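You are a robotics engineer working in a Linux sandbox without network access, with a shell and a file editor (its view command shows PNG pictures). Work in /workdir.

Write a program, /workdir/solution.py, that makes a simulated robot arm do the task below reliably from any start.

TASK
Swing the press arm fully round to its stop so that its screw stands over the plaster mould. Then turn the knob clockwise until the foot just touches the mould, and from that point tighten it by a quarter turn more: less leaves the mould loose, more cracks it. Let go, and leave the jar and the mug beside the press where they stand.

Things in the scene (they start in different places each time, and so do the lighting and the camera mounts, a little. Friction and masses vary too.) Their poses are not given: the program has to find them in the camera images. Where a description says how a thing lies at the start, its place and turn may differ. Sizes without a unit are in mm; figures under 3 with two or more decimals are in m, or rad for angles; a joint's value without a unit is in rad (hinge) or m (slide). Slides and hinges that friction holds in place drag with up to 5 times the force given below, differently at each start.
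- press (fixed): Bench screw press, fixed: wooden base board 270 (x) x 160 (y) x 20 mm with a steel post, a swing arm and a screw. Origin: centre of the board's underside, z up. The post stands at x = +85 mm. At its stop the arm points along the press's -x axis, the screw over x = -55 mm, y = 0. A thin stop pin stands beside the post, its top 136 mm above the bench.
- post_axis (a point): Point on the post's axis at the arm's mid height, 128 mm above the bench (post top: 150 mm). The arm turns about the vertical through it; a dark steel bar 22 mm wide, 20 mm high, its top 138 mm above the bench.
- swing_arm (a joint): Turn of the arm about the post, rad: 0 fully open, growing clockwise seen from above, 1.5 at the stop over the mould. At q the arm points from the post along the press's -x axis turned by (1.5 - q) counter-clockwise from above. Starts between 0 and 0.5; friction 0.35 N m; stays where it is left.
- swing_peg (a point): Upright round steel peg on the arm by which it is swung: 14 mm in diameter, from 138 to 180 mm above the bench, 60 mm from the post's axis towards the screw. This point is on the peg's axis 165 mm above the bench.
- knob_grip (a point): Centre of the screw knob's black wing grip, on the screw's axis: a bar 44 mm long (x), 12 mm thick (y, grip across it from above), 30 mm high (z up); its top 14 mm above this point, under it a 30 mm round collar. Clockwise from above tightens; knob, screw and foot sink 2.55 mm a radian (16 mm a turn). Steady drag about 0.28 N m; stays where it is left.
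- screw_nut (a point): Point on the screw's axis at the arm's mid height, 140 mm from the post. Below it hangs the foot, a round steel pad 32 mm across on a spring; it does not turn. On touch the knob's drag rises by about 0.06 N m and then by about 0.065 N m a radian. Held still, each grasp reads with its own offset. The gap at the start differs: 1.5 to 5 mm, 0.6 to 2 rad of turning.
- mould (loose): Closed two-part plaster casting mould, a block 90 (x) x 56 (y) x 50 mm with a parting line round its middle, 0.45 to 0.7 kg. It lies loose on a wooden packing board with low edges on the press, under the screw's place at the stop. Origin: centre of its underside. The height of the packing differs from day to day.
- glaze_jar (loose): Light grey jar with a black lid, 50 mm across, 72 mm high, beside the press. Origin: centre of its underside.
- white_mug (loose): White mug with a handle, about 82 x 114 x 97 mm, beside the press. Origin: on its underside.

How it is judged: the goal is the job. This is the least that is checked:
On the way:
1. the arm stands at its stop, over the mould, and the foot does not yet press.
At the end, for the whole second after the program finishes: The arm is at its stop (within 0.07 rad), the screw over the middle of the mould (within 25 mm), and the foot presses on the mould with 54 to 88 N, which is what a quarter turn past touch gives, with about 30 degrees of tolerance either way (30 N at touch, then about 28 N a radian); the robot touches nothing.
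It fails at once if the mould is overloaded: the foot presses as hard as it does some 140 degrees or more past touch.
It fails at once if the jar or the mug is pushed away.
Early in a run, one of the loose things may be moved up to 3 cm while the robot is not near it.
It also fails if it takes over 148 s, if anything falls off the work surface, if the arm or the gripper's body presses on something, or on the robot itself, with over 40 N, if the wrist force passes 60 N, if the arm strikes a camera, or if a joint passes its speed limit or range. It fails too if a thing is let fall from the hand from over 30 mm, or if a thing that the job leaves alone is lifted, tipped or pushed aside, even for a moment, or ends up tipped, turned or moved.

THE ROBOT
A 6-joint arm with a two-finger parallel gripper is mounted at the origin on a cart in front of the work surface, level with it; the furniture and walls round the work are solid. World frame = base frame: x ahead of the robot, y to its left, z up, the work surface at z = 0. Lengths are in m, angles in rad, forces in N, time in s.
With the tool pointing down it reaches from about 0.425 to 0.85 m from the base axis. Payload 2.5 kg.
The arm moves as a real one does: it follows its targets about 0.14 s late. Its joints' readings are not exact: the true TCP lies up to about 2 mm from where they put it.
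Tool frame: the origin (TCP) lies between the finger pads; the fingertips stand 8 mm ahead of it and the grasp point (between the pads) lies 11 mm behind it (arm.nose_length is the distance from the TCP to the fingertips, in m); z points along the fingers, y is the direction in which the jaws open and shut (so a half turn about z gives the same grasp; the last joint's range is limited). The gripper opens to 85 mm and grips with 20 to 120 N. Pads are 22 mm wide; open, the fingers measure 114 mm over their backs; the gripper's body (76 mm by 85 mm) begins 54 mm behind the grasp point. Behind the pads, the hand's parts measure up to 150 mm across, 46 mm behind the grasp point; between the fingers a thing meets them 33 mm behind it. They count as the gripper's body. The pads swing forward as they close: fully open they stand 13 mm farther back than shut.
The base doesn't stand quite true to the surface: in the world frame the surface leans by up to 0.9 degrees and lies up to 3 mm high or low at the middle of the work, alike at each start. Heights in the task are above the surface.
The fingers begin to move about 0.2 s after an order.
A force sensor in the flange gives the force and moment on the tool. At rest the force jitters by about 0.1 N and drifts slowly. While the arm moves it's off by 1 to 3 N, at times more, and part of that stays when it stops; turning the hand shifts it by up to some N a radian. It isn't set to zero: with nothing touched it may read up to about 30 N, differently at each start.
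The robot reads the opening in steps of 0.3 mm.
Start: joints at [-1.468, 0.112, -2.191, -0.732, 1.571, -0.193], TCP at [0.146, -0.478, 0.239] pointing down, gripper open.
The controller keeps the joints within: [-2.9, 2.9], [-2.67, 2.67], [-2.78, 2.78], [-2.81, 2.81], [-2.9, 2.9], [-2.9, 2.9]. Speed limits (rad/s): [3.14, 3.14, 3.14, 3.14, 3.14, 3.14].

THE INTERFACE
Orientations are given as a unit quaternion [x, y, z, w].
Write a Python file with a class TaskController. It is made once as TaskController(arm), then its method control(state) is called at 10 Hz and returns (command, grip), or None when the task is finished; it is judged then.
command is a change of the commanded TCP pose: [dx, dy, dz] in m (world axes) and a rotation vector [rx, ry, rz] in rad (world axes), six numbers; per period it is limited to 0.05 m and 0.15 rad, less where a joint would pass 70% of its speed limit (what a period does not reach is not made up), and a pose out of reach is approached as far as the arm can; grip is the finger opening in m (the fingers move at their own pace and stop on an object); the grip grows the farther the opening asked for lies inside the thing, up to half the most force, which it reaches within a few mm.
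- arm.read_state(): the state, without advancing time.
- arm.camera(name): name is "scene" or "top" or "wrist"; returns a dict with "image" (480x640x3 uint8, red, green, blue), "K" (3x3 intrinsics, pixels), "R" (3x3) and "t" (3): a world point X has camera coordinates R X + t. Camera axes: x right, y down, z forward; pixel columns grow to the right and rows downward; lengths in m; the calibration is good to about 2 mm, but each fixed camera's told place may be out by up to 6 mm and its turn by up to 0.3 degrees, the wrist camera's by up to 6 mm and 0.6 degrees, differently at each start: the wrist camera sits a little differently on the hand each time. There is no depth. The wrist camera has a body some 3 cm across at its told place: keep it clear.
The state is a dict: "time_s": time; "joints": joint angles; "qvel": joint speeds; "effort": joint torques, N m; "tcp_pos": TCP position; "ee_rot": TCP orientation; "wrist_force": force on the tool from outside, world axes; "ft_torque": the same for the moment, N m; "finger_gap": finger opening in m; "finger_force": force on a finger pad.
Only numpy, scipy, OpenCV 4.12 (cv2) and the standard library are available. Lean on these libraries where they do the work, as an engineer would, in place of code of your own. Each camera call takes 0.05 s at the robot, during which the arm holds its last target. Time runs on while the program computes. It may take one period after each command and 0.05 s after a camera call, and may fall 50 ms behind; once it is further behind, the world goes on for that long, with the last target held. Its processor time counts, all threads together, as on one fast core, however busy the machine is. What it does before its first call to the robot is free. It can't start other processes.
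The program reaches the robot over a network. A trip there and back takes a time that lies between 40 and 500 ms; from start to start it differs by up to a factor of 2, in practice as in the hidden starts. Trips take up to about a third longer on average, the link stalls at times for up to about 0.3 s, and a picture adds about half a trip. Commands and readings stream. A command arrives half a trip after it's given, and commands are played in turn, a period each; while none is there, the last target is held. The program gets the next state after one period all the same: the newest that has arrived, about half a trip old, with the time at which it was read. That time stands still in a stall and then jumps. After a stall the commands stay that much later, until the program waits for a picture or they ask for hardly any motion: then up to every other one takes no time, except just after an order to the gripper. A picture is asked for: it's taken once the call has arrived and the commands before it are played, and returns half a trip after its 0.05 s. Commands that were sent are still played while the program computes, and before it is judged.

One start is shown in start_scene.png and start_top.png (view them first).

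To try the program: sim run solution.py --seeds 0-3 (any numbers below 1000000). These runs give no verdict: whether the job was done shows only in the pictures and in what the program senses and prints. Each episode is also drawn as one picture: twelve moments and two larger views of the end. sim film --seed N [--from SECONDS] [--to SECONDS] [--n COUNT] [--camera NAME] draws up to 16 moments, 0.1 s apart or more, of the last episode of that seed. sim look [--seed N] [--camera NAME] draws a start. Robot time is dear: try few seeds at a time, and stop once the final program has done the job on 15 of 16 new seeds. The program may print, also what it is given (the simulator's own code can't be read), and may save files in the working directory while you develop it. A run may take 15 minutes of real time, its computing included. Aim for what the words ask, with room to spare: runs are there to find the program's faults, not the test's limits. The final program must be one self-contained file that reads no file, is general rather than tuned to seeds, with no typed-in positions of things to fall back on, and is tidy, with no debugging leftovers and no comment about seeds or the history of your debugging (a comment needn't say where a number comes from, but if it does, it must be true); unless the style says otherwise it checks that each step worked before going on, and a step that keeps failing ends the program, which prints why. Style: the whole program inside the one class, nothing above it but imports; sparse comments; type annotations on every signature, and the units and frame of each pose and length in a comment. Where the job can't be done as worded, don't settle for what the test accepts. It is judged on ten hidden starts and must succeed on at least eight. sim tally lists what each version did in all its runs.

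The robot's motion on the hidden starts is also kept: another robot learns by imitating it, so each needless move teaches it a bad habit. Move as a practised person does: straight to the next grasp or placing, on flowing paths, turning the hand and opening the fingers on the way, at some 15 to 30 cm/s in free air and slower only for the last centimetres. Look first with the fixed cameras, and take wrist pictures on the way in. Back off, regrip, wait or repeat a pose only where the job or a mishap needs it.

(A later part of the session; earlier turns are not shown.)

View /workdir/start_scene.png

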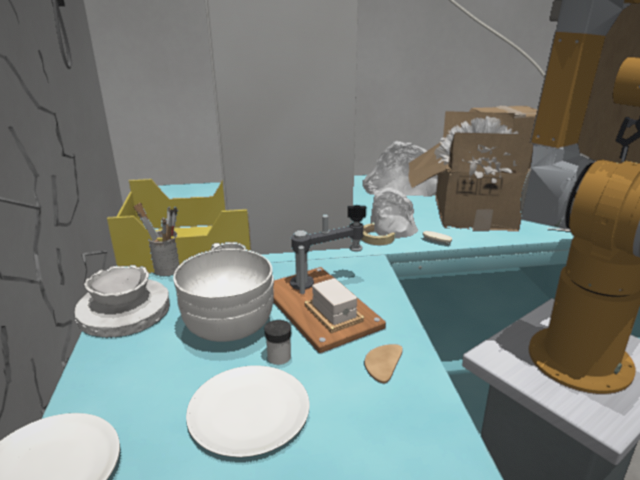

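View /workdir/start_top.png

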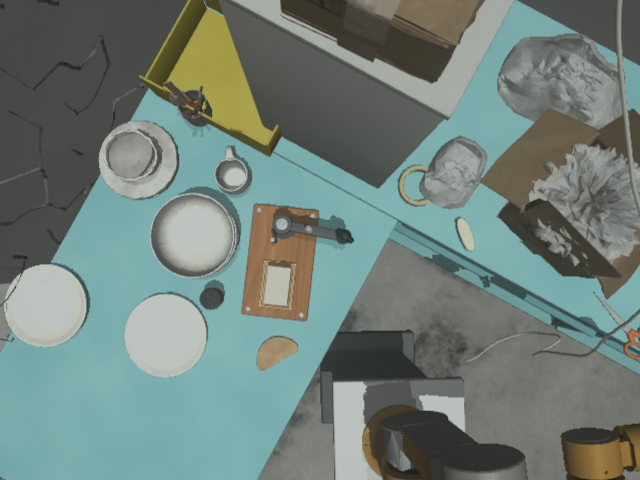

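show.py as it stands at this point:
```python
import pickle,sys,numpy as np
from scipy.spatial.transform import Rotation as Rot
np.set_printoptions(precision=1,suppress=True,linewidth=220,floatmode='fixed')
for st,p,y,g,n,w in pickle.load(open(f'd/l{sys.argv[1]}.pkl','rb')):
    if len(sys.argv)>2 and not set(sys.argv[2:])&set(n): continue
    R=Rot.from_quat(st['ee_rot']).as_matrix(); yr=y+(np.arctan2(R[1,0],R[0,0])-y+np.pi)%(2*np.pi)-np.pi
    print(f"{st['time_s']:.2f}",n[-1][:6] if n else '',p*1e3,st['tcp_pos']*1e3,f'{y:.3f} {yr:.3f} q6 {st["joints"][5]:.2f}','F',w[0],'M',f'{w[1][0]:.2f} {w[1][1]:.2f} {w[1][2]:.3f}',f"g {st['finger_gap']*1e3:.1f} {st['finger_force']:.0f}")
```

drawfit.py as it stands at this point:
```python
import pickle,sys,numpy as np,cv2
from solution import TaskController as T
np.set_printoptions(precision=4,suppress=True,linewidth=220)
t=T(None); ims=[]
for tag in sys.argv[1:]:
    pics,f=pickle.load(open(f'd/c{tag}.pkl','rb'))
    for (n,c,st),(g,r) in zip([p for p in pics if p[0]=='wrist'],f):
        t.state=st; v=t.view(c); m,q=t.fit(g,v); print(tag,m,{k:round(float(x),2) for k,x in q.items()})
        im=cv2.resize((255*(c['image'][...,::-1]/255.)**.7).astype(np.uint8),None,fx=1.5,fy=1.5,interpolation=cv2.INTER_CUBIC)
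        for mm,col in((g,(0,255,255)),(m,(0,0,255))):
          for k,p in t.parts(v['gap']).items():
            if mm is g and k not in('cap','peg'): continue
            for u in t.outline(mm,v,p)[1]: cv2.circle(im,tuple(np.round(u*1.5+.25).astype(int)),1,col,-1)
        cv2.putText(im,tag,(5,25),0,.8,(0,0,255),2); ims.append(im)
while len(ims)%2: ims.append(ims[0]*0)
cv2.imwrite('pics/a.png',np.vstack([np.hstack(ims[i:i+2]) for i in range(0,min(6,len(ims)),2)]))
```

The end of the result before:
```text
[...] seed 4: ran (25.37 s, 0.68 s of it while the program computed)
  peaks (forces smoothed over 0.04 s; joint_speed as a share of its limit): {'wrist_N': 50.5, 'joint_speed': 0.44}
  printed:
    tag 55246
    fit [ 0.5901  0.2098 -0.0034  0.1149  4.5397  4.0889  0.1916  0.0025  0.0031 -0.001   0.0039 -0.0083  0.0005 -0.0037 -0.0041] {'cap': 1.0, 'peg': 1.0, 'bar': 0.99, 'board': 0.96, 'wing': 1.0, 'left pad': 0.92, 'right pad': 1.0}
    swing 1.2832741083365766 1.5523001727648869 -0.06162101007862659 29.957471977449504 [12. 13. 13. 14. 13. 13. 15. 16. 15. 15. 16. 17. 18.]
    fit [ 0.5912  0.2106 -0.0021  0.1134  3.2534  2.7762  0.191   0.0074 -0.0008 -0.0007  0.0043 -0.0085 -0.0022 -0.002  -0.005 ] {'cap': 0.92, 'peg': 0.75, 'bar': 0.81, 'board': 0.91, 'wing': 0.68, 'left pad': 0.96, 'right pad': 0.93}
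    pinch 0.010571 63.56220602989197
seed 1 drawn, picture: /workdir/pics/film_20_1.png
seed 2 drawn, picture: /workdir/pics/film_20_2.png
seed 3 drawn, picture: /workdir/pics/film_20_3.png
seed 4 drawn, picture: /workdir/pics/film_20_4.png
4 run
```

```bash
cd /workdir; python3 show.py 55246 swing approach_knob tighten | cut -c1-150; echo; python3 show.py 37728 swing; echo;  python3 show.py 80666 swing | tail -12;  python3 show.py 8894 swing | tail -12; python3 drawfit.py 55246 8894 37728
```

View /workdir/pics/a.png

```text
6.33 swing [550.2 156.8 146.6] [547.6 148.6 220.7] 1.368 1.355 q6 -1.26 F [ 0.0 -0.0  0.0] M 0.00 -0.00 0.000 g 84.9 0
6.43 swing [545.2 159.7 146.6] [550.1 151.8 205.0] 1.308 1.366 q6 -1.27 F [-0.1  0.0 -0.6] M 0.03 0.00 -0.001 g 84.9 0
6.55 swing [538.2 165.0 146.6] [551.8 154.0 187.9] 1.218 1.379 q6 -1.27 F [1.3 0.3 0.5] M 0.02 -0.00 -0.009 g 84.9 0
6.65 swing [532.0 171.4 146.6] [552.2 154.8 173.7] 1.118 1.387 q6 -1.28 F [0.6 0.2 0.2] M 0.02 -0.01 0.001 g 84.9 0
6.69 swing [528.4 177.4 146.6] [552.3 155.0 168.5] 1.018 1.390 q6 -1.28 F [ 0.8  0.2 -0.3] M 0.02 -0.01 0.004 g 84.9 0
6.79 swing [525.5 183.7 146.6] [552.4 155.2 158.4] 0.918 1.394 q6 -1.29 F [ 0.1  0.6 -0.6] M 0.03 -0.01 0.001 g 84.9 0
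6.95 swing [523.2 190.3 146.6] [552.4 155.2 149.1] 0.818 1.397 q6 -1.29 F [0.9 0.6 0.5] M 0.02 -0.01 -0.005 g 84.9 0
6.98 swing [521.6 197.0 146.6] [552.5 155.2 148.2] 0.718 1.397 q6 -1.29 F [1.5 0.2 0.1] M 0.01 -0.03 0.001 g 84.9 0
7.08 swing [520.7 204.0 146.6] [551.1 156.0 147.1] 0.618 1.376 q6 -1.27 F [1.0 0.0 0.2] M -0.00 -0.03 0.007 g 84.9 0
7.24 swing [520.4 210.9 146.6] [544.3 160.2 146.2] 0.518 1.289 q6 -1.17 F [ 18.2  -0.7 -12.7] M -0.00 -2.50 0.095 g 84.9 8
7.33 swing [520.9 217.9 146.6] [539.4 163.8 146.1] 0.418 1.217 q6 -1.09 F [13.3 -2.5 -7.2] M -0.28 -1.79 0.060 g 84.9 6
7.44 swing [522.0 224.7 146.6] [533.0 170.2 146.1] 0.318 1.105 q6 -0.97 F [11.1 -4.4 -8.1] M -0.41 -1.72 0.072 g 84.9 6
7.54 swing [523.4 230.1 146.6] [529.3 175.9 146.1] 0.239 1.006 q6 -0.86 F [12.0 -5.9 -7.6] M -0.52 -1.74 0.094 g 84.9 6
7.65 swing [524.7 233.7 146.6] [526.2 182.4 146.2] 0.184 0.897 q6 -0.73 F [10.9 -6.4 -7.2] M -0.69 -1.69 0.110 g 84.9 6
7.75 swing [525.6 236.2 146.6] [524.0 188.7 146.2] 0.145 0.797 q6 -0.62 F [11.2 -8.3 -7.7] M -0.73 -1.76 0.151 g 84.9 6
7.85 swing [526.4 238.0 146.6] [522.0 195.5 146.3] 0.118 0.697 q6 -0.51 F [ 9.7 -8.7 -9.7] M -0.69 -1.54 0.169 g 84.9 6
7.94 swing [526.9 239.2 146.6] [521.2 201.4 146.3] 0.099 0.605 q6 -0.41 F [  8.4  -9.6 -10.2] M -0.92 -1.48 0.159 g 84.9 6
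8.06 swing [527.3 240.0 146.6] [521.1 208.8 146.3] 0.086 0.488 q6 -0.27 F [  6.4 -13.3  -8.4] M -1.31 -1.20 0.112 g 84.9 6
8.16 swing [527.7 240.8 146.6] [521.8 215.0 146.2] 0.074 0.387 q6 -0.16 F [  2.8 -16.4  -5.9] M -1.77 -0.72 0.010 g 84.9 6
8.25 swing [528.1 241.5 146.6] [522.7 220.1 146.1] 0.062 0.304 q6 -0.07 F [ -2.1 -17.4  -1.9] M -2.25 -0.04 -0.157 g 84.9 6
8.32 swing [528.4 242.3 146.6] [523.4 223.4 146.0] 0.050 0.252 q6 -0.01 F [ -5.7 -18.1  -0.3] M -2.52 0.45 -0.260 g 84.9 7
8.43 swing [528.8 243.0 146.6] [524.5 226.8 146.0] 0.038 0.195 q6 0.05 F [ -9.7 -19.6   1.9] M -2.79 0.91 -0.357 g 84.9 7
8.56 swing [529.2 243.7 146.6] [525.5 230.2 145.9] 0.026 0.140 q6 0.11 F [-13.1 -20.8   4.4] M -3.06 1.52 -0.494 g 84.9 7
8.63 swing [529.7 244.5 146.6] [526.0 231.6 145.9] 0.014 0.119 q6 0.13 F [-14.6 -21.5   5.6] M -3.16 1.79 -0.536 g 84.9 7
8.73 swing [530.1 245.2 146.6] [526.5 233.0 145.9] 0.002 0.098 q6 0.16 F [-15.0 -21.0   6.0] M -3.16 1.91 -0.557 g 84.9 7
8.84 swing [530.5 245.9 146.6] [526.9 234.0 145.9] -0.010 0.082 q6 0.18 F [-15.3 -20.9   5.9] M -3.12 1.90 -0.544 g 84.9 7
8.95 swing [530.9 246.6 146.6] [527.3 234.9 145.8] -0.022 0.068 q6 0.19 F [-15.4 -20.6   6.7] M -3.10 1.98 -0.545 g 84.9 7
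9.05 swing [531.4 247.3 146.6] [527.6 235.7 145.8] -0.034 0.056 q6 0.20 F [-15.6 -20.3   5.9] M -3.05 1.86 -0.499 g 84.9 7
9.12 swing [531.8 248.0 146.6] [527.9 236.3 145.8] -0.046 0.048 q6 0.21 F [-14.9 -20.5   6.3] M -2.96 1.87 -0.508 g 84.9 7
9.22 swing [532.3 248.7 146.6] [528.2 237.1 145.8] -0.058 0.036 q6 0.23 F [-16.1 -19.9   7.2] M -3.04 2.08 -0.537 g 84.9 7
9.33 swing [532.8 249.4 146.6] [528.6 238.0 145.8] -0.070 0.022 q6 0.24 F [-15.4 -19.8   6.1] M -2.94 1.95 -0.495 g 84.9 7
9.38 swing [533.3 250.1 146.6] [528.8 238.4 145.7] -0.082 0.017 q6 0.25 F [-15.7 -19.5   6.2] M -2.90 1.95 -0.492 g 84.9 7
9.43 swing [533.7 250.8 146.6] [529.0 238.8 145.7] -0.094 0.010 q6 0.25 F [-16.9 -19.3   6.4] M -2.97 2.10 -0.525 g 84.9 7
9.62 swing [534.2 251.5 146.6] [529.8 239.9 145.7] -0.106 -0.013 q6 0.28 F [-17.3 -21.5   7.8] M -3.28 2.25 -0.540 g 84.9 8
9.74 swing [534.7 252.1 146.6] [530.4 239.9 145.6] -0.118 -0.028 q6 0.29 F [-18.6 -24.1   8.4] M -3.72 2.44 -0.586 g 84.9 10
9.82 swing [535.3 252.8 146.6] [530.9 239.9 145.5] -0.130 -0.039 q6 0.31 F [-19.0 -25.7   8.8] M -4.01 2.54 -0.605 g 84.9 10
9.90 swing [535.8 253.4 146.6] [531.3 239.9 145.4] -0.142 -0.048 q6 0.31 F [-20.8 -26.8   9.4] M -4.27 2.68 -0.633 g 84.9 11
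10.04 swing [536.3 254.1 146.6] [532.1 239.8 145.3] -0.154 -0.066 q6 0.33 F [-22.3 -29.1  10.5] M -4.79 2.94 -0.676 g 84.9 13
10.15 follow [535.0 250.6 147.5] [532.7 239.8 145.2] -0.153 -0.080 q6 0.35 F [-23.5 -31.3  11.9] M -5.21 3.17 -0.717 g 84.9 14
10.25 follow [533.0 245.3 152.7] [533.2 239.7 145.1] -0.140 -0.092 q6 0.36 F [-24.4 -32.9  12.9] M -5.60 3.39 -0.751 g 84.9 15
10.29 follow [531.2 240.5 163.2] [533.5 239.7 145.1] -0.086 -0.098 q6 0.37 F [-25.5 -34.0  13.6] M -5.77 3.49 -0.781 g 84.9 16
10.39 follow [529.6 237.0 175.9] [534.0 239.7 145.0] 0.022 -0.110 q6 0.38 F [-26.5 -36.1  14.3] M -6.17 3.75 -0.824 g 84.9 17
10.51 follow [528.3 234.7 187.3] [534.7 239.6 144.9] 0.157 -0.125 q6 0.39 F [-28.7 -38.3  16.1] M -6.64 4.08 -0.880 g 84.9 18
10.59 follow [527.2 233.2 196.2] [535.1 239.5 144.8] 0.294 -0.136 q6 0.41 F [-30.0 -40.0  17.1] M -6.98 4.32 -0.931 g 84.9 19
10.69 follow [526.2 231.9 203.8] [535.7 239.4 144.7] 0.429 -0.148 q6 0.42 F [-31.7 -42.2  18.6] M -7.41 4.63 -0.987 g 84.9 21
10.85 follow [525.0 230.9 210.3] [536.3 239.3 144.7] 0.565 -0.162 q6 0.43 F [-30.7 -42.3  18.0] M -7.53 4.46 -0.909 g 85.2 21
10.91 follow [523.8 229.9 216.0] [536.0 239.3 145.0] 0.701 -0.161 q6 0.43 F [-16.2 -35.4   6.0] M -5.71 1.89 -0.265 g 84.9 16
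11.01 follow [522.5 229.0 221.1] [533.5 239.7 147.3] 0.837 -0.145 q6 0.41 F [ -1.3 -19.1 -10.2] M -2.22 -0.74 0.292 g 84.9 7
11.15 follow [521.1 228.1 225.7] [529.7 239.9 161.5] 0.973 -0.066 q6 0.33 F [-5.8 -5.7 -1.6] M -0.26 0.24 -0.010 g 84.9 1
11.25 follow [519.5 227.1 229.9] [529.3 237.8 175.6] 1.109 0.038 q6 0.22 F [-5.1 -4.5 -0.3] M -0.11 0.15 -0.008 g 84.9 0
11.34 follow [517.8 226.2 233.7] [527.5 235.6 185.3] 1.245 0.154 q6 0.10 F [-5.5 -4.4 -0.5] M -0.12 0.14 -0.004 g 84.9 0
11.44 follow [515.9 225.1 237.1] [526.5 234.0 194.8] 1.381 0.287 q6 -0.04 F [-3.7 -3.6 -0.1] M -0.10 0.12 -0.008 g 84.9 0
11.55 follow [513.8 224.0 240.3] [525.1 232.5 202.9] 1.517 0.434 q6 -0.18 F [-2.7 -3.6 -0.6] M -0.08 0.09 -0.014 g 84.9 0
11.64 follow [511.5 222.8 243.2] [524.0 231.5 208.9] 1.653 0.558 q6 -0.31 F [-1.3 -3.9 -1.2] M -0.08 0.05 -0.016 g 84.9 0
11.74 follow [508.8 221.5 245.8] [522.8 230.5 214.6] 1.789 0.694 q6 -0.45 F [-1.6 -2.4 -0.3] M -0.08 0.04 -0.018 g 84.9 0
11.82 follow [505.9 220.1 248.2] [521.6 229.7 219.0] 1.925 0.808 q6 -0.56 F [-1.1 -2.6 -0.1] M -0.07 0.04 -0.013 g 84.9 0
11.93 follow [502.5 218.4 250.5] [520.2 228.8 223.7] 2.061 0.944 q6 -0.70 F [-1.1 -2.4  1.0] M -0.05 0.02 -0.008 g 84.9 0
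12.03 follow [498.5 216.5 252.5] [518.6 227.8 228.3] 2.197 1.091 q6 -0.85 F [ 0.3 -2.1 -0.4] M -0.01 0.01 -0.015 g 84.9 0
12.15 follow [493.9 214.2 254.3] [517.1 226.8 233.4] 2.333 1.250 q6 -1.01 F [ 0.1 -0.6 -0.1] M 0.01 -0.00 -0.005 g 84.9 0
12.24 follow [488.1 211.5 255.9] [515.7 225.9 237.1] 2.469 1.374 q6 -1.13 F [ 1.1  1.4 -0.5] M 0.03 -0.01 0.009 g 84.9 0
12.34 follow [480.6 207.9 257.5] [513.5 224.8 240.1] 2.605 1.510 q6 -1.27 F [1.0 1.5 0.5] M 0.05 -0.00 0.009 g 84.9 0
12.43 follow [471.7 203.6 258.6] [511.6 223.8 242.6] 2.714 1.623 q6 -1.38 F [ 0.4  1.7 -0.6] M 0.06 -0.00 0.007 g 84.9 0
12.53 follow [461.6 198.8 259.4] [509.0 222.5 245.3] 2.783 1.759 q6 -1.52 F [ 0.9  2.1 -0.4] M 0.09 -0.00 0.023 g 84.9 0
12.63 follow [454.6 195.4 259.8] [505.9 220.9 248.0] 2.803 1.907 q6 -1.67 F [0.9 3.8 0.2] M 0.12 -0.01 0.034 g 84.9 0
12.72 follow [451.1 193.7 260.0] [503.1 219.5 250.0] 2.806 2.020 q6 -1.78 F [-0.2  4.7 -0.2] M 0.13 0.00 0.029 g 84.9 0
12.82 follow [451.1 193.8 257.6] [499.3 217.7 252.1] 2.804 2.156 q6 -1.92 F [-3.4  7.9  0.1] M 0.22 0.10 0.086 g 84.9 0
13.99 follow [451.2 194.0 252.7] [450.9 193.5 260.1] 2.800 2.806 q6 -2.60 F [-3.1  7.8  0.0] M 0.22 0.10 0.087 g 84.9 0
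14.12 follow [451.4 194.2 245.4] [450.9 193.5 260.3] 2.795 2.806 q6 -2.60 F [-3.6  7.5  0.1] M 0.22 0.10 0.094 g 84.9 0
14.30 follow [451.6 194.4 235.7] [450.9 193.5 260.3] 2.790 2.806 q6 -2.60 F [-3.1  7.4 -0.0] M 0.22 0.10 0.095 g 84.9 0
14.40 follow [451.8 194.7 223.5] [450.9 193.5 260.3] 2.784 2.806 q6 -2.60 F [-3.1  7.4 -0.1] M 0.22 0.10 0.087 g 84.9 0
14.50 follow [451.9 194.8 211.4] [450.9 193.5 260.3] 2.781 2.806 q6 -2.60 F [-3.4  7.4  0.2] M 0.23 0.09 0.089 g 84.9 0
14.56 follow [452.0 195.0 199.2] [450.9 193.5 260.3] 2.778 2.806 q6 -2.60 F [-3.0  7.6  0.3] M 0.22 0.10 0.092 g 84.9 0
14.66 follow [452.0 195.0 189.5] [450.4 193.4 259.6] 2.777 2.806 q6 -2.60 F [-3.4  7.3  0.4] M 0.21 0.12 0.083 g 84.9 0
14.81 follow [452.0 195.0 182.2] [451.1 193.6 254.4] 2.776 2.801 q6 -2.59 F [-3.8  6.5  1.0] M 0.21 0.11 0.087 g 71.6 0
14.88 follow [452.0 195.0 177.3] [451.2 193.5 249.7] 2.776 2.797 q6 -2.59 F [-3.1  7.0 -0.1] M 0.21 0.11 0.095 g 62.1 0
14.99 follow [452.0 195.0 174.9] [451.6 193.6 239.5] 2.776 2.791 q6 -2.58 F [-4.1  7.4  0.6] M 0.22 0.11 0.092 g 44.7 0
15.09 wait [452.0 195.0 174.9] [451.9 193.7 228.3] 2.776 2.786 q6 -2.58 F [-3.9  6.3 -0.3] M 0.20 0.11 0.081 g 34.1 0
15.18 wait [452.0 195.0 174.9] [452.0 193.7 218.1] 2.776 2.782 q6 -2.57 F [ 0.0 -0.0  0.0] M -0.00 -0.00 -0.000 g 34.1 0
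15.31 wait [452.0 195.0 174.9] [452.0 193.8 202.0] 2.776 2.778 q6 -2.57 F [ 0.0 -0.0  0.0] M -0.00 -0.00 -0.000 g 34.1 0
15.41 wait [452.0 195.0 174.9] [451.9 193.9 191.7] 2.776 2.776 q6 -2.57 F [ 0.0 -0.0  0.0] M 0.00 0.00 0.000 g 34.1 0
15.51 wait [452.0 195.0 174.9] [451.9 193.9 183.8] 2.776 2.775 q6 -2.57 F [ 0.0 -0.0 -0.0] M 0.00 -0.00 0.000 g 34.1 0
15.62 wait [452.0 195.0 174.9] [451.9 194.1 178.2] 2.776 2.775 q6 -2.57 F [-0.0  0.0 -0.0] M 0.00 0.00 0.000 g 34.1 0
15.72 wait [452.0 195.0 174.9] [451.9 194.3 175.8] 2.776 2.776 q6 -2.57 F [ 0.0 -0.0  0.0] M -0.00 -0.00 -0.000 g 34.1 0
15.78 wait [452.0 195.0 174.9] [451.9 194.5 175.4] 2.776 2.776 q6 -2.56 F [-0.0  0.0  0.0] M 0.00 0.00 -0.000 g 34.1 0
15.88 wait [452.0 195.0 174.9] [452.1 194.7 175.7] 2.776 2.776 q6 -2.56 F [-0.0  0.0 -0.0] M 0.00 0.00 0.000 g 24.6 0
15.98 tighte [452.0 195.0 174.8] [452.1 194.7 175.8] 2.726 2.776 q6 -2.57 F [-3.4 -1.7  1.7] M -0.25 0.80 0.084 g 10.6 64
16.05 tighte [452.0 195.0 174.7] [452.1 194.7 175.8] 2.676 2.776 q6 -2.57 F [-3.6 -1.6  3.7] M -0.25 0.72 0.086 g 10.6 64
16.15 tighte [452.0 195.0 174.6] [452.1 194.7 175.8] 2.626 2.776 q6 -2.57 F [-3.4 -1.6  4.2] M -0.27 0.68 0.083 g 10.6 64
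16.27 tighte [451.9 195.0 174.5] [452.1 194.8 175.8] 2.576 2.776 q6 -2.57 F [-4.4 -2.0  5.8] M -0.36 0.91 0.079 g 10.6 64
16.32 tighte [451.9 195.0 174.4] [452.1 194.8 175.8] 2.526 2.776 q6 -2.57 F [-4.7 -1.9  6.1] M -0.36 0.96 0.072 g 10.6 64
16.40 tighte [451.9 195.0 174.3] [452.1 194.8 175.8] 2.476 2.776 q6 -2.57 F [-4.5 -1.9  6.6] M -0.36 0.96 0.072 g 10.6 64
16.58 tighte [451.9 195.0 174.2] [452.1 194.8 175.8] 2.426 2.775 q6 -2.56 F [-4.3 -2.4  5.9] M -0.37 0.95 0.135 g 10.6 64
16.72 tighte [451.8 194.9 174.1] [452.1 194.7 175.7] 2.376 2.737 q6 -2.53 F [-4.0 -2.3  5.6] M -0.43 0.90 0.282 g 10.6 64
16.82 tighte [451.8 194.9 174.0] [452.1 194.7 175.6] 2.326 2.691 q6 -2.48 F [-4.6 -2.8  6.6] M -0.48 0.95 0.278 g 10.6 64
16.92 tighte [451.8 194.9 173.9] [452.1 194.6 175.4] 2.276 2.642 q6 -2.43 F [-4.1 -3.4  6.1] M -0.52 0.95 0.278 g 10.6 64
17.01 tighte [451.8 194.9 173.8] [452.0 194.6 175.3] 2.226 2.597 q6 -2.39 F [-4.2 -3.6  6.3] M -0.55 0.93 0.281 g 10.6 64
17.12 tighte [451.7 194.9 173.7] [452.0 194.5 175.2] 2.176 2.543 q6 -2.33 F [-5.2 -4.2  5.9] M -0.60 0.90 0.268 g 10.6 64
17.22 tighte [451.7 194.8 173.6] [451.9 194.5 175.1] 2.126 2.493 q6 -2.28 F [-4.1 -4.5  6.0] M -0.63 0.87 0.260 g 10.6 64
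17.30 tighte [451.7 194.8 173.6] [451.9 194.5 175.0] 2.076 2.451 q6 -2.24 F [-4.5 -4.1  5.4] M -0.63 0.85 0.273 g 10.6 64
17.38 tighte [451.7 194.8 173.5] [451.9 194.4 174.9] 2.026 2.409 q6 -2.20 F [-4.2 -4.7  5.8] M -0.66 0.84 0.269 g 10.6 64
17.48 tighte [451.6 194.7 173.4] [451.8 194.4 174.7] 1.976 2.359 q6 -2.15 F [-3.9 -5.3  5.0] M -0.68 0.82 0.267 g 10.6 64
17.61 tighte [451.6 194.7 173.3] [451.8 194.4 174.6] 1.926 2.297 q6 -2.09 F [-4.1 -5.6  5.2] M -0.72 0.80 0.266 g 10.6 64
17.72 tighte [451.6 194.7 173.2] [451.7 194.3 174.4] 1.876 2.243 q6 -2.03 F [-4.1 -5.5  4.9] M -0.74 0.79 0.255 g 10.6 64
17.82 tighte [451.6 194.6 173.1] [451.7 194.3 174.3] 1.826 2.193 q6 -1.98 F [-4.5 -6.3  4.8] M -0.76 0.77 0.240 g 10.6 64
17.89 tighte [451.5 194.6 173.0] [451.6 194.3 174.2] 1.776 2.155 q6 -1.94 F [-4.8 -5.7  4.3] M -0.78 0.77 0.242 g 10.6 64
17.99 tighte [451.5 194.6 172.9] [451.6 194.2 174.1] 1.726 2.105 q6 -1.89 F [-4.5 -6.3  3.9] M -0.78 0.77 0.250 g 10.6 64
18.07 tighte [451.5 194.5 172.8] [451.5 194.2 174.0] 1.676 2.064 q6 -1.85 F [-5.0 -6.8  4.3] M -0.81 0.77 0.238 g 10.6 64
18.18 tighte [451.4 194.5 172.7] [451.5 194.2 173.9] 1.626 2.018 q6 -1.81 F [-5.4 -7.5  4.1] M -0.84 0.77 0.237 g 10.6 64
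18.28 tighte [451.4 194.4 172.5] [451.4 194.2 173.8] 1.576 1.971 q6 -1.76 F [-5.3 -7.1  2.9] M -0.84 0.78 0.234 g 10.6 64
18.36 tighte [451.4 194.4 172.4] [451.4 194.2 173.7] 1.526 1.934 q6 -1.72 F [-5.1 -7.7  3.0] M -0.84 0.76 0.236 g 10.6 64
18.45 tighte [451.3 194.4 172.3] [451.3 194.2 173.6] 1.476 1.889 q6 -1.68 F [-6.7 -7.3  4.4] M -0.87 0.85 0.244 g 10.6 64
18.51 tighte [451.3 194.3 172.2] [451.3 194.2 173.5] 1.426 1.860 q6 -1.65 F [-6.2 -8.1  4.9] M -0.92 0.96 0.262 g 10.6 64
18.72 tighte [451.2 194.3 172.1] [451.2 194.1 173.4] 1.376 1.756 q6 -1.55 F [-7.8 -7.8  5.1] M -0.93 1.09 0.324 g 10.6 64
18.81 tighte [451.2 194.2 172.0] [451.2 194.1 173.3] 1.326 1.711 q6 -1.50 F [-7.9 -8.5  4.8] M -0.93 1.10 0.325 g 10.6 64
18.91 tighte [451.2 194.2 171.9] [451.1 194.1 173.1] 1.276 1.661 q6 -1.45 F [-8.2 -8.5  5.5] M -0.94 1.11 0.323 g 10.6 64
19.01 tighte [451.1 194.1 171.9] [451.0 194.1 173.0] 1.226 1.611 q6 -1.40 F [-8.1 -8.3  5.0] M -0.93 1.12 0.331 g 10.6 64
19.10 tighte [451.1 194.1 171.8] [451.0 194.1 172.9] 1.176 1.565 q6 -1.35 F [-8.3 -8.4  5.1] M -0.92 1.14 0.335 g 10.6 64
19.20 tighte [451.0 194.0 171.7] [450.9 194.1 172.8] 1.126 1.516 q6 -1.30 F [-8.9 -8.6  5.0] M -0.90 1.14 0.329 g 10.6 64
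19.30 tighte [450.9 194.0 171.6] [450.9 194.1 172.7] 1.076 1.476 q6 -1.27 F [-8.5 -8.5  4.6] M -0.88 1.12 0.341 g 10.6 64
19.39 tighte [450.9 193.9 171.5] [450.8 194.1 172.6] 1.026 1.434 q6 -1.22 F [-9.3 -7.8  5.0] M -0.85 1.09 0.336 g 10.6 64
19.49 tighte [450.8 193.9 171.4] [450.8 194.1 172.5] 0.976 1.386 q6 -1.17 F [-8.9 -8.1  4.3] M -0.81 1.04 0.339 g 10.6 64
19.54 tighte [450.8 193.8 171.3] [450.7 194.1 172.4] 0.926 1.361 q6 -1.15 F [-9.2 -7.3  4.0] M -0.79 1.01 0.341 g 10.6 64
19.64 tighte [450.7 193.8 171.1] [450.7 194.1 172.3] 0.876 1.311 q6 -1.10 F [-8.8 -7.4  3.4] M -0.75 0.95 0.353 g 10.6 64
19.69 tighte [450.7 193.7 171.0] [450.6 194.1 172.3] 0.826 1.286 q6 -1.08 F [-9.0 -8.0  3.6] M -0.72 0.92 0.347 g 10.6 64
19.79 tighte [450.6 193.7 170.9] [450.6 194.2 172.1] 0.776 1.237 q6 -1.03 F [-9.4 -7.1  3.1] M -0.68 0.86 0.344 g 10.6 64
19.98 tighte [450.6 193.6 170.8] [450.4 194.2 171.9] 0.726 1.145 q6 -0.93 F [-8.6 -6.7  2.3] M -0.58 0.72 0.360 g 10.6 64
20.07 tighte [450.5 193.6 170.7] [450.4 194.2 171.8] 0.676 1.095 q6 -0.88 F [-8.5 -6.5  2.1] M -0.54 0.65 0.369 g 10.6 64
20.18 tighte [450.5 193.6 170.6] [450.3 194.2 171.7] 0.626 1.041 q6 -0.83 F [-8.1 -5.9  1.7] M -0.47 0.57 0.365 g 10.6 64
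20.30 tighte [450.4 193.5 170.5] [450.2 194.3 171.6] 0.576 0.983 q6 -0.77 F [-8.2 -5.9  0.9] M -0.40 0.44 0.380 g 10.6 64
20.40 tighte [450.4 193.5 170.3] [450.2 194.3 171.4] 0.526 0.933 q6 -0.72 F [-7.4 -4.8  0.2] M -0.31 0.37 0.384 g 10.6 64
20.50 tighte [450.3 193.5 170.2] [450.1 194.3 171.3] 0.476 0.883 q6 -0.67 F [-8.1 -5.0  0.3] M -0.25 0.30 0.388 g 10.6 64
20.61 tighte [450.3 193.4 170.1] [450.1 194.3 171.2] 0.426 0.829 q6 -0.62 F [-7.9 -4.2 -0.5] M -0.18 0.20 0.386 g 10.6 63
20.71 tighte [450.2 193.4 169.9] [450.0 194.4 171.1] 0.376 0.779 q6 -0.57 F [-7.8 -4.1 -0.7] M -0.11 0.12 0.399 g 10.6 63
20.78 tighte [450.2 193.4 169.8] [450.0 194.4 171.0] 0.326 0.742 q6 -0.53 F [-7.6 -3.3 -1.5] M -0.03 0.10 0.401 g 10.6 63
20.89 tighte [450.1 193.4 169.7] [449.9 194.4 170.9] 0.276 0.688 q6 -0.48 F [-7.3 -2.4 -1.9] M 0.09 0.04 0.407 g 10.6 63
20.99 tighte [450.1 193.4 169.5] [449.9 194.4 170.8] 0.226 0.638 q6 -0.43 F [-7.4 -1.8 -2.1] M 0.14 -0.03 0.403 g 10.6 63
21.07 tighte [450.1 193.4 169.4] [449.8 194.5 170.7] 0.176 0.596 q6 -0.38 F [-7.2 -1.4 -2.3] M 0.18 -0.06 0.404 g 10.6 63
21.21 tighte [450.0 193.4 169.2] [449.8 194.5 170.5] 0.126 0.530 q6 -0.32 F [-6.9 -1.3 -2.9] M 0.26 -0.15 0.425 g 10.6 63
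21.31 wait [450.0 193.4 169.2] [449.7 194.6 170.4] 0.126 0.480 q6 -0.27 F [-6.5 -0.5 -2.8] M 0.32 -0.20 0.420 g 10.6 63
21.40 wait [450.0 193.4 169.2] [449.7 194.6 170.3] 0.126 0.434 q6 -0.22 F [-6.8 -0.2 -3.5] M 0.37 -0.25 0.441 g 10.6 63
21.48 wait [450.0 193.4 169.2] [449.7 194.6 170.2] 0.126 0.392 q6 -0.18 F [-6.8  0.8 -3.2] M 0.42 -0.30 0.444 g 10.6 63
21.58 wait [450.0 193.4 169.2] [449.6 194.7 170.1] 0.126 0.342 q6 -0.13 F [-7.6  1.1 -3.2] M 0.48 -0.34 0.444 g 10.6 63
21.72 wait [450.0 193.4 169.2] [449.6 194.8 169.9] 0.126 0.276 q6 -0.06 F [-6.7  1.4 -4.0] M 0.54 -0.41 0.461 g 10.6 63
21.81 wait [450.0 193.4 169.2] [449.6 194.8 169.8] 0.126 0.230 q6 -0.02 F [-6.6  1.7 -3.8] M 0.58 -0.45 0.463 g 10.6 63
21.91 wait [450.0 193.4 169.2] [449.6 194.8 169.7] 0.126 0.180 q6 0.03 F [-6.4  1.9 -4.0] M 0.63 -0.50 0.469 g 10.6 63
21.98 wait [450.0 193.4 169.2] [449.6 194.9 169.6] 0.126 0.153 q6 0.06 F [-6.1  2.4 -3.7] M 0.67 -0.51 0.466 g 10.6 63

6.12 swing [534.5 167.8 147.2] [534.0 163.6 204.7] 1.198 1.205 q6 -1.08 F [-0.0  0.0 -0.0] M -0.00 0.00 0.000 g 84.9 0
6.22 swing [530.1 171.6 147.2] [535.6 164.9 190.3] 1.138 1.213 q6 -1.09 F [-0.2  0.5  0.5] M 0.00 -0.01 0.009 g 84.9 0
6.30 swing [524.1 177.9 147.2] [536.2 165.4 179.4] 1.048 1.218 q6 -1.09 F [ 0.2 -0.4 -0.6] M 0.00 -0.01 0.007 g 84.9 0
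6.42 swing [519.0 185.3 147.2] [536.4 165.7 164.3] 0.948 1.224 q6 -1.10 F [0.5 0.3 0.1] M -0.01 0.01 0.004 g 84.9 0
6.50 swing [516.5 191.8 147.2] [536.5 165.8 157.5] 0.848 1.225 q6 -1.10 F [ 0.1 -0.9 -0.4] M -0.01 -0.00 -0.012 g 84.9 0
6.60 swing [514.7 198.5 147.2] [536.5 165.8 151.3] 0.748 1.227 q6 -1.10 F [ 0.0 -0.2 -0.5] M -0.01 0.01 0.003 g 84.9 0
6.69 swing [513.6 205.4 147.2] [536.4 165.8 148.4] 0.648 1.225 q6 -1.10 F [-0.2 -0.7  0.6] M -0.01 -0.02 0.011 g 84.9 0
6.80 swing [513.1 212.3 147.2] [534.7 167.5 147.6] 0.548 1.197 q6 -1.06 F [ 0.2 -0.4 -0.4] M -0.02 -0.02 0.001 g 84.9 0
6.92 swing [513.4 219.3 147.2] [529.7 171.5 146.5] 0.448 1.131 q6 -0.99 F [ 5.2  1.4 -3.5] M 0.01 -1.25 0.037 g 84.9 4
7.03 swing [514.3 226.2 147.2] [524.8 176.9 146.5] 0.348 1.039 q6 -0.89 F [10.5 -3.6 -6.4] M -0.34 -1.62 0.089 g 84.9 5
7.12 swing [515.9 233.0 147.2] [520.7 182.6 146.6] 0.248 0.951 q6 -0.79 F [11.2 -3.9 -7.9] M -0.48 -1.73 0.112 g 84.9 6
7.20 swing [518.2 239.6 147.2] [518.3 187.8 146.6] 0.148 0.869 q6 -0.69 F [11.5 -6.0 -8.3] M -0.58 -1.75 0.115 g 84.9 6
7.31 swing [521.0 245.5 147.2] [515.8 194.9 146.7] 0.054 0.761 q6 -0.57 F [12.6 -6.5 -8.4] M -0.49 -1.89 0.199 g 84.9 6
7.42 swing [523.2 249.5 147.2] [514.1 202.2 146.8] -0.012 0.653 q6 -0.45 F [ 12.5  -7.3 -12.2] M -0.50 -1.76 0.224 g 84.9 6
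7.50 swing [525.0 252.2 147.2] [513.7 207.6 146.8] -0.058 0.569 q6 -0.36 F [ 12.0  -8.7 -10.0] M -0.70 -1.67 0.203 g 84.9 6
7.59 swing [526.3 254.1 147.2] [513.8 213.4 146.7] -0.090 0.477 q6 -0.25 F [ 10.7 -10.6 -10.3] M -1.00 -1.51 0.166 g 84.9 6
7.70 swing [527.2 255.3 147.2] [514.7 220.1 146.6] -0.112 0.368 q6 -0.13 F [  7.9 -13.6  -7.2] M -1.46 -1.08 0.053 g 84.9 6
7.81 swing [527.9 256.2 147.2] [516.2 226.7 146.5] -0.128 0.258 q6 -0.01 F [  3.1 -15.5  -3.1] M -2.05 -0.36 -0.113 g 84.9 6
7.89 swing [528.4 256.9 147.2] [517.8 231.6 146.4] -0.140 0.175 q6 0.08 F [ -1.7 -18.1  -0.1] M -2.56 0.48 -0.301 g 84.9 7
7.99 swing [528.9 257.5 147.2] [519.9 237.4 146.3] -0.152 0.081 q6 0.18 F [ -9.3 -19.7   7.2] M -3.11 1.76 -0.597 g 84.9 8
8.12 swing [529.4 258.1 147.2] [522.3 243.4 146.2] -0.164 -0.006 q6 0.28 F [-11.6 -18.7   7.7] M -2.94 2.16 -0.630 g 84.9 8
8.20 swing [530.0 258.8 147.2] [523.7 246.1 146.2] -0.176 -0.048 q6 0.33 F [-11.8 -17.6   7.2] M -2.84 2.25 -0.615 g 84.9 8
8.32 swing [530.5 259.4 147.2] [525.2 248.9 146.1] -0.188 -0.091 q6 0.37 F [-12.5 -17.7   7.9] M -2.73 2.34 -0.605 g 84.9 7
8.42 swing [531.1 260.0 147.2] [526.0 250.2 146.1] -0.200 -0.113 q6 0.40 F [-12.6 -17.5   8.3] M -2.66 2.37 -0.608 g 84.9 7
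8.52 swing [531.7 260.7 147.2] [526.7 251.3 146.1] -0.212 -0.130 q6 0.42 F [-13.3 -17.3   8.2] M -2.63 2.40 -0.604 g 84.9 7
8.59 swing [532.2 261.3 147.2] [527.1 251.9 146.1] -0.224 -0.140 q6 0.43 F [-13.0 -17.2   8.0] M -2.61 2.42 -0.598 g 84.9 7
8.72 swing [532.8 261.9 147.2] [527.7 252.9 146.1] -0.236 -0.156 q6 0.44 F [-13.9 -17.1   8.4] M -2.60 2.57 -0.619 g 84.9 7
8.77 swing [533.4 262.5 147.2] [527.9 253.3 146.1] -0.248 -0.162 q6 0.45 F [-13.6 -17.2   9.0] M -2.60 2.63 -0.614 g 84.9 7
8.87 swing [534.0 263.1 147.2] [528.4 254.0 146.1] -0.260 -0.174 q6 0.46 F [-15.0 -17.1   9.7] M -2.60 2.73 -0.645 g 84.9 8
9.00 swing [534.6 263.6 147.2] [529.1 255.1 146.1] -0.272 -0.190 q6 0.48 F [-15.3 -16.9   9.8] M -2.57 2.87 -0.657 g 84.9 8

8.47 swing [523.7 309.6 147.8] [516.9 296.0 146.4] -0.240 -0.110 q6 0.47 F [-16.6 -22.9  12.8] M -3.82 3.15 -0.694 g 84.9 11
8.54 swing [524.2 310.2 147.8] [517.9 297.8 146.4] -0.252 -0.135 q6 0.50 F [-17.2 -21.6  12.3] M -3.71 3.18 -0.684 g 84.9 10
8.64 swing [524.8 310.8 147.8] [518.9 299.6 146.4] -0.264 -0.163 q6 0.53 F [-17.3 -22.0  12.6] M -3.59 3.23 -0.662 g 84.9 10
8.73 swing [525.4 311.4 147.8] [519.7 300.8 146.4] -0.276 -0.181 q6 0.55 F [-17.4 -21.0  11.7] M -3.52 3.26 -0.645 g 84.9 10
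8.83 swing [526.1 312.0 147.8] [520.3 301.8 146.4] -0.288 -0.196 q6 0.57 F [-18.3 -21.1  13.3] M -3.50 3.36 -0.650 g 84.9 10
8.91 swing [526.7 312.5 147.8] [520.7 302.4 146.4] -0.300 -0.206 q6 0.58 F [-18.5 -20.4  13.1] M -3.46 3.40 -0.656 g 84.9 10
9.07 swing [527.3 313.1 147.8] [521.5 303.6 146.4] -0.312 -0.225 q6 0.60 F [-19.1 -20.4  13.5] M -3.41 3.52 -0.669 g 84.9 10
9.17 swing [527.9 313.6 147.8] [522.0 304.4 146.5] -0.324 -0.237 q6 0.61 F [-19.5 -20.3  13.6] M -3.37 3.58 -0.668 g 84.9 10
9.27 swing [528.6 314.2 147.8] [522.5 305.2 146.5] -0.336 -0.249 q6 0.62 F [-19.7 -19.8  13.8] M -3.33 3.65 -0.671 g 84.9 10
9.38 swing [529.2 314.7 147.8] [523.1 305.6 146.4] -0.348 -0.262 q6 0.64 F [-21.8 -21.5  16.0] M -3.74 4.00 -0.717 g 84.9 12
9.47 swing [529.9 315.2 147.8] [523.6 305.5 146.3] -0.360 -0.275 q6 0.65 F [-25.2 -25.2  19.2] M -4.51 4.70 -0.833 g 84.9 14
9.57 swing [530.5 315.7 147.8] [524.2 305.4 146.2] -0.372 -0.288 q6 0.66 F [-29.1 -28.2  22.0] M -5.09 5.35 -0.942 g 84.9 16
8.57 swing [484.7 226.9 146.7] [480.5 213.1 146.0] -0.079 0.018 q6 0.22 F [-10.7 -20.5  10.6] M -4.26 2.51 -0.715 g 84.9 11
8.68 swing [485.1 227.6 146.7] [480.9 214.0 146.0] -0.091 0.005 q6 0.24 F [-10.9 -19.6  10.5] M -4.13 2.50 -0.688 g 84.9 11
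8.78 swing [485.6 228.3 146.7] [481.3 214.8 146.0] -0.103 -0.008 q6 0.25 F [-12.5 -19.5  11.7] M -4.21 2.74 -0.751 g 84.9 11
8.88 swing [486.1 228.9 146.7] [481.6 215.6 145.9] -0.115 -0.021 q6 0.27 F [-13.8 -20.4  12.6] M -4.29 2.97 -0.794 g 84.9 11
8.98 swing [486.6 229.6 146.7] [482.1 216.5 145.9] -0.127 -0.032 q6 0.28 F [-10.9 -19.6  10.7] M -4.05 2.62 -0.676 g 84.9 11
9.08 swing [487.2 230.3 146.7] [482.4 217.2 145.9] -0.139 -0.045 q6 0.29 F [-13.0 -18.9  12.1] M -4.13 2.93 -0.751 g 84.9 11
9.17 swing [487.7 230.9 146.7] [482.7 217.8 145.9] -0.151 -0.055 q6 0.31 F [-14.0 -19.4  13.3] M -4.17 3.09 -0.784 g 84.9 11
9.27 swing [488.2 231.6 146.7] [483.2 218.7 145.8] -0.163 -0.066 q6 0.32 F [-12.3 -18.5  10.9] M -3.90 2.72 -0.675 g 84.9 10
9.40 swing [488.8 232.2 146.7] [483.7 219.6 145.8] -0.175 -0.082 q6 0.34 F [-14.1 -18.9  12.7] M -4.02 3.08 -0.757 g 84.9 11
9.45 swing [489.3 232.8 146.7] [483.9 220.0 145.8] -0.187 -0.088 q6 0.34 F [-14.6 -19.2  13.3] M -4.03 3.17 -0.763 g 84.9 11
9.50 swing [489.9 233.4 146.7] [484.1 220.4 145.8] -0.199 -0.094 q6 0.35 F [-14.7 -19.2  13.9] M -4.05 3.26 -0.787 g 84.9 11
9.60 swing [490.4 234.1 146.7] [484.6 220.6 145.7] -0.211 -0.106 q6 0.36 F [-15.0 -21.0  13.4] M -4.39 3.26 -0.761 g 84.9 12
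55246 [ 0.5901  0.2098 -0.0034  0.1149  4.5397  4.0889  0.1916  0.0025  0.0031 -0.001   0.0039 -0.0083  0.0005 -0.0037 -0.0041] {'cap': 1.0, 'peg': 1.0, 'bar': 0.99, 'board': 0.96, 'wing': 1.0, 'left pad': 0.92, 'right pad': 1.0}
55246 [ 0.5912  0.2106 -0.0021  0.1134  3.2534  2.7762  0.191   0.0074 -0.0008 -0.0007  0.0043 -0.0085 -0.0022 -0.002  -0.005 ] {'cap': 0.92, 'peg': 0.75, 'bar': 0.81, 'board': 0.91, 'wing': 0.68, 'left pad': 0.96, 'right pad': 0.93}
8894 [ 0.5417  0.1868 -0.0033  0.046   4.4706  4.1394  0.1926  0.0043  0.0057 -0.0013  0.0013 -0.0016 -0.0001 -0.0043 -0.0012] {'cap': 0.94, 'peg': 0.79, 'bar': 0.92, 'board': 0.95, 'wing': 0.81, 'left pad': 1.0, 'right pad': 0.97}
37728 [ 0.5828  0.2133 -0.0028 -0.1051  4.3699  3.9162  0.1918  0.0041  0.0036  0.0031 -0.0008 -0.0041 -0.0007 -0.0033 -0.0023] {'cap': 1.0, 'peg': 0.67, 'bar': 1.0, 'board': 0.96, 'wing': 0.85, 'left pad': 0.97, 'right pad': 0.97}
```

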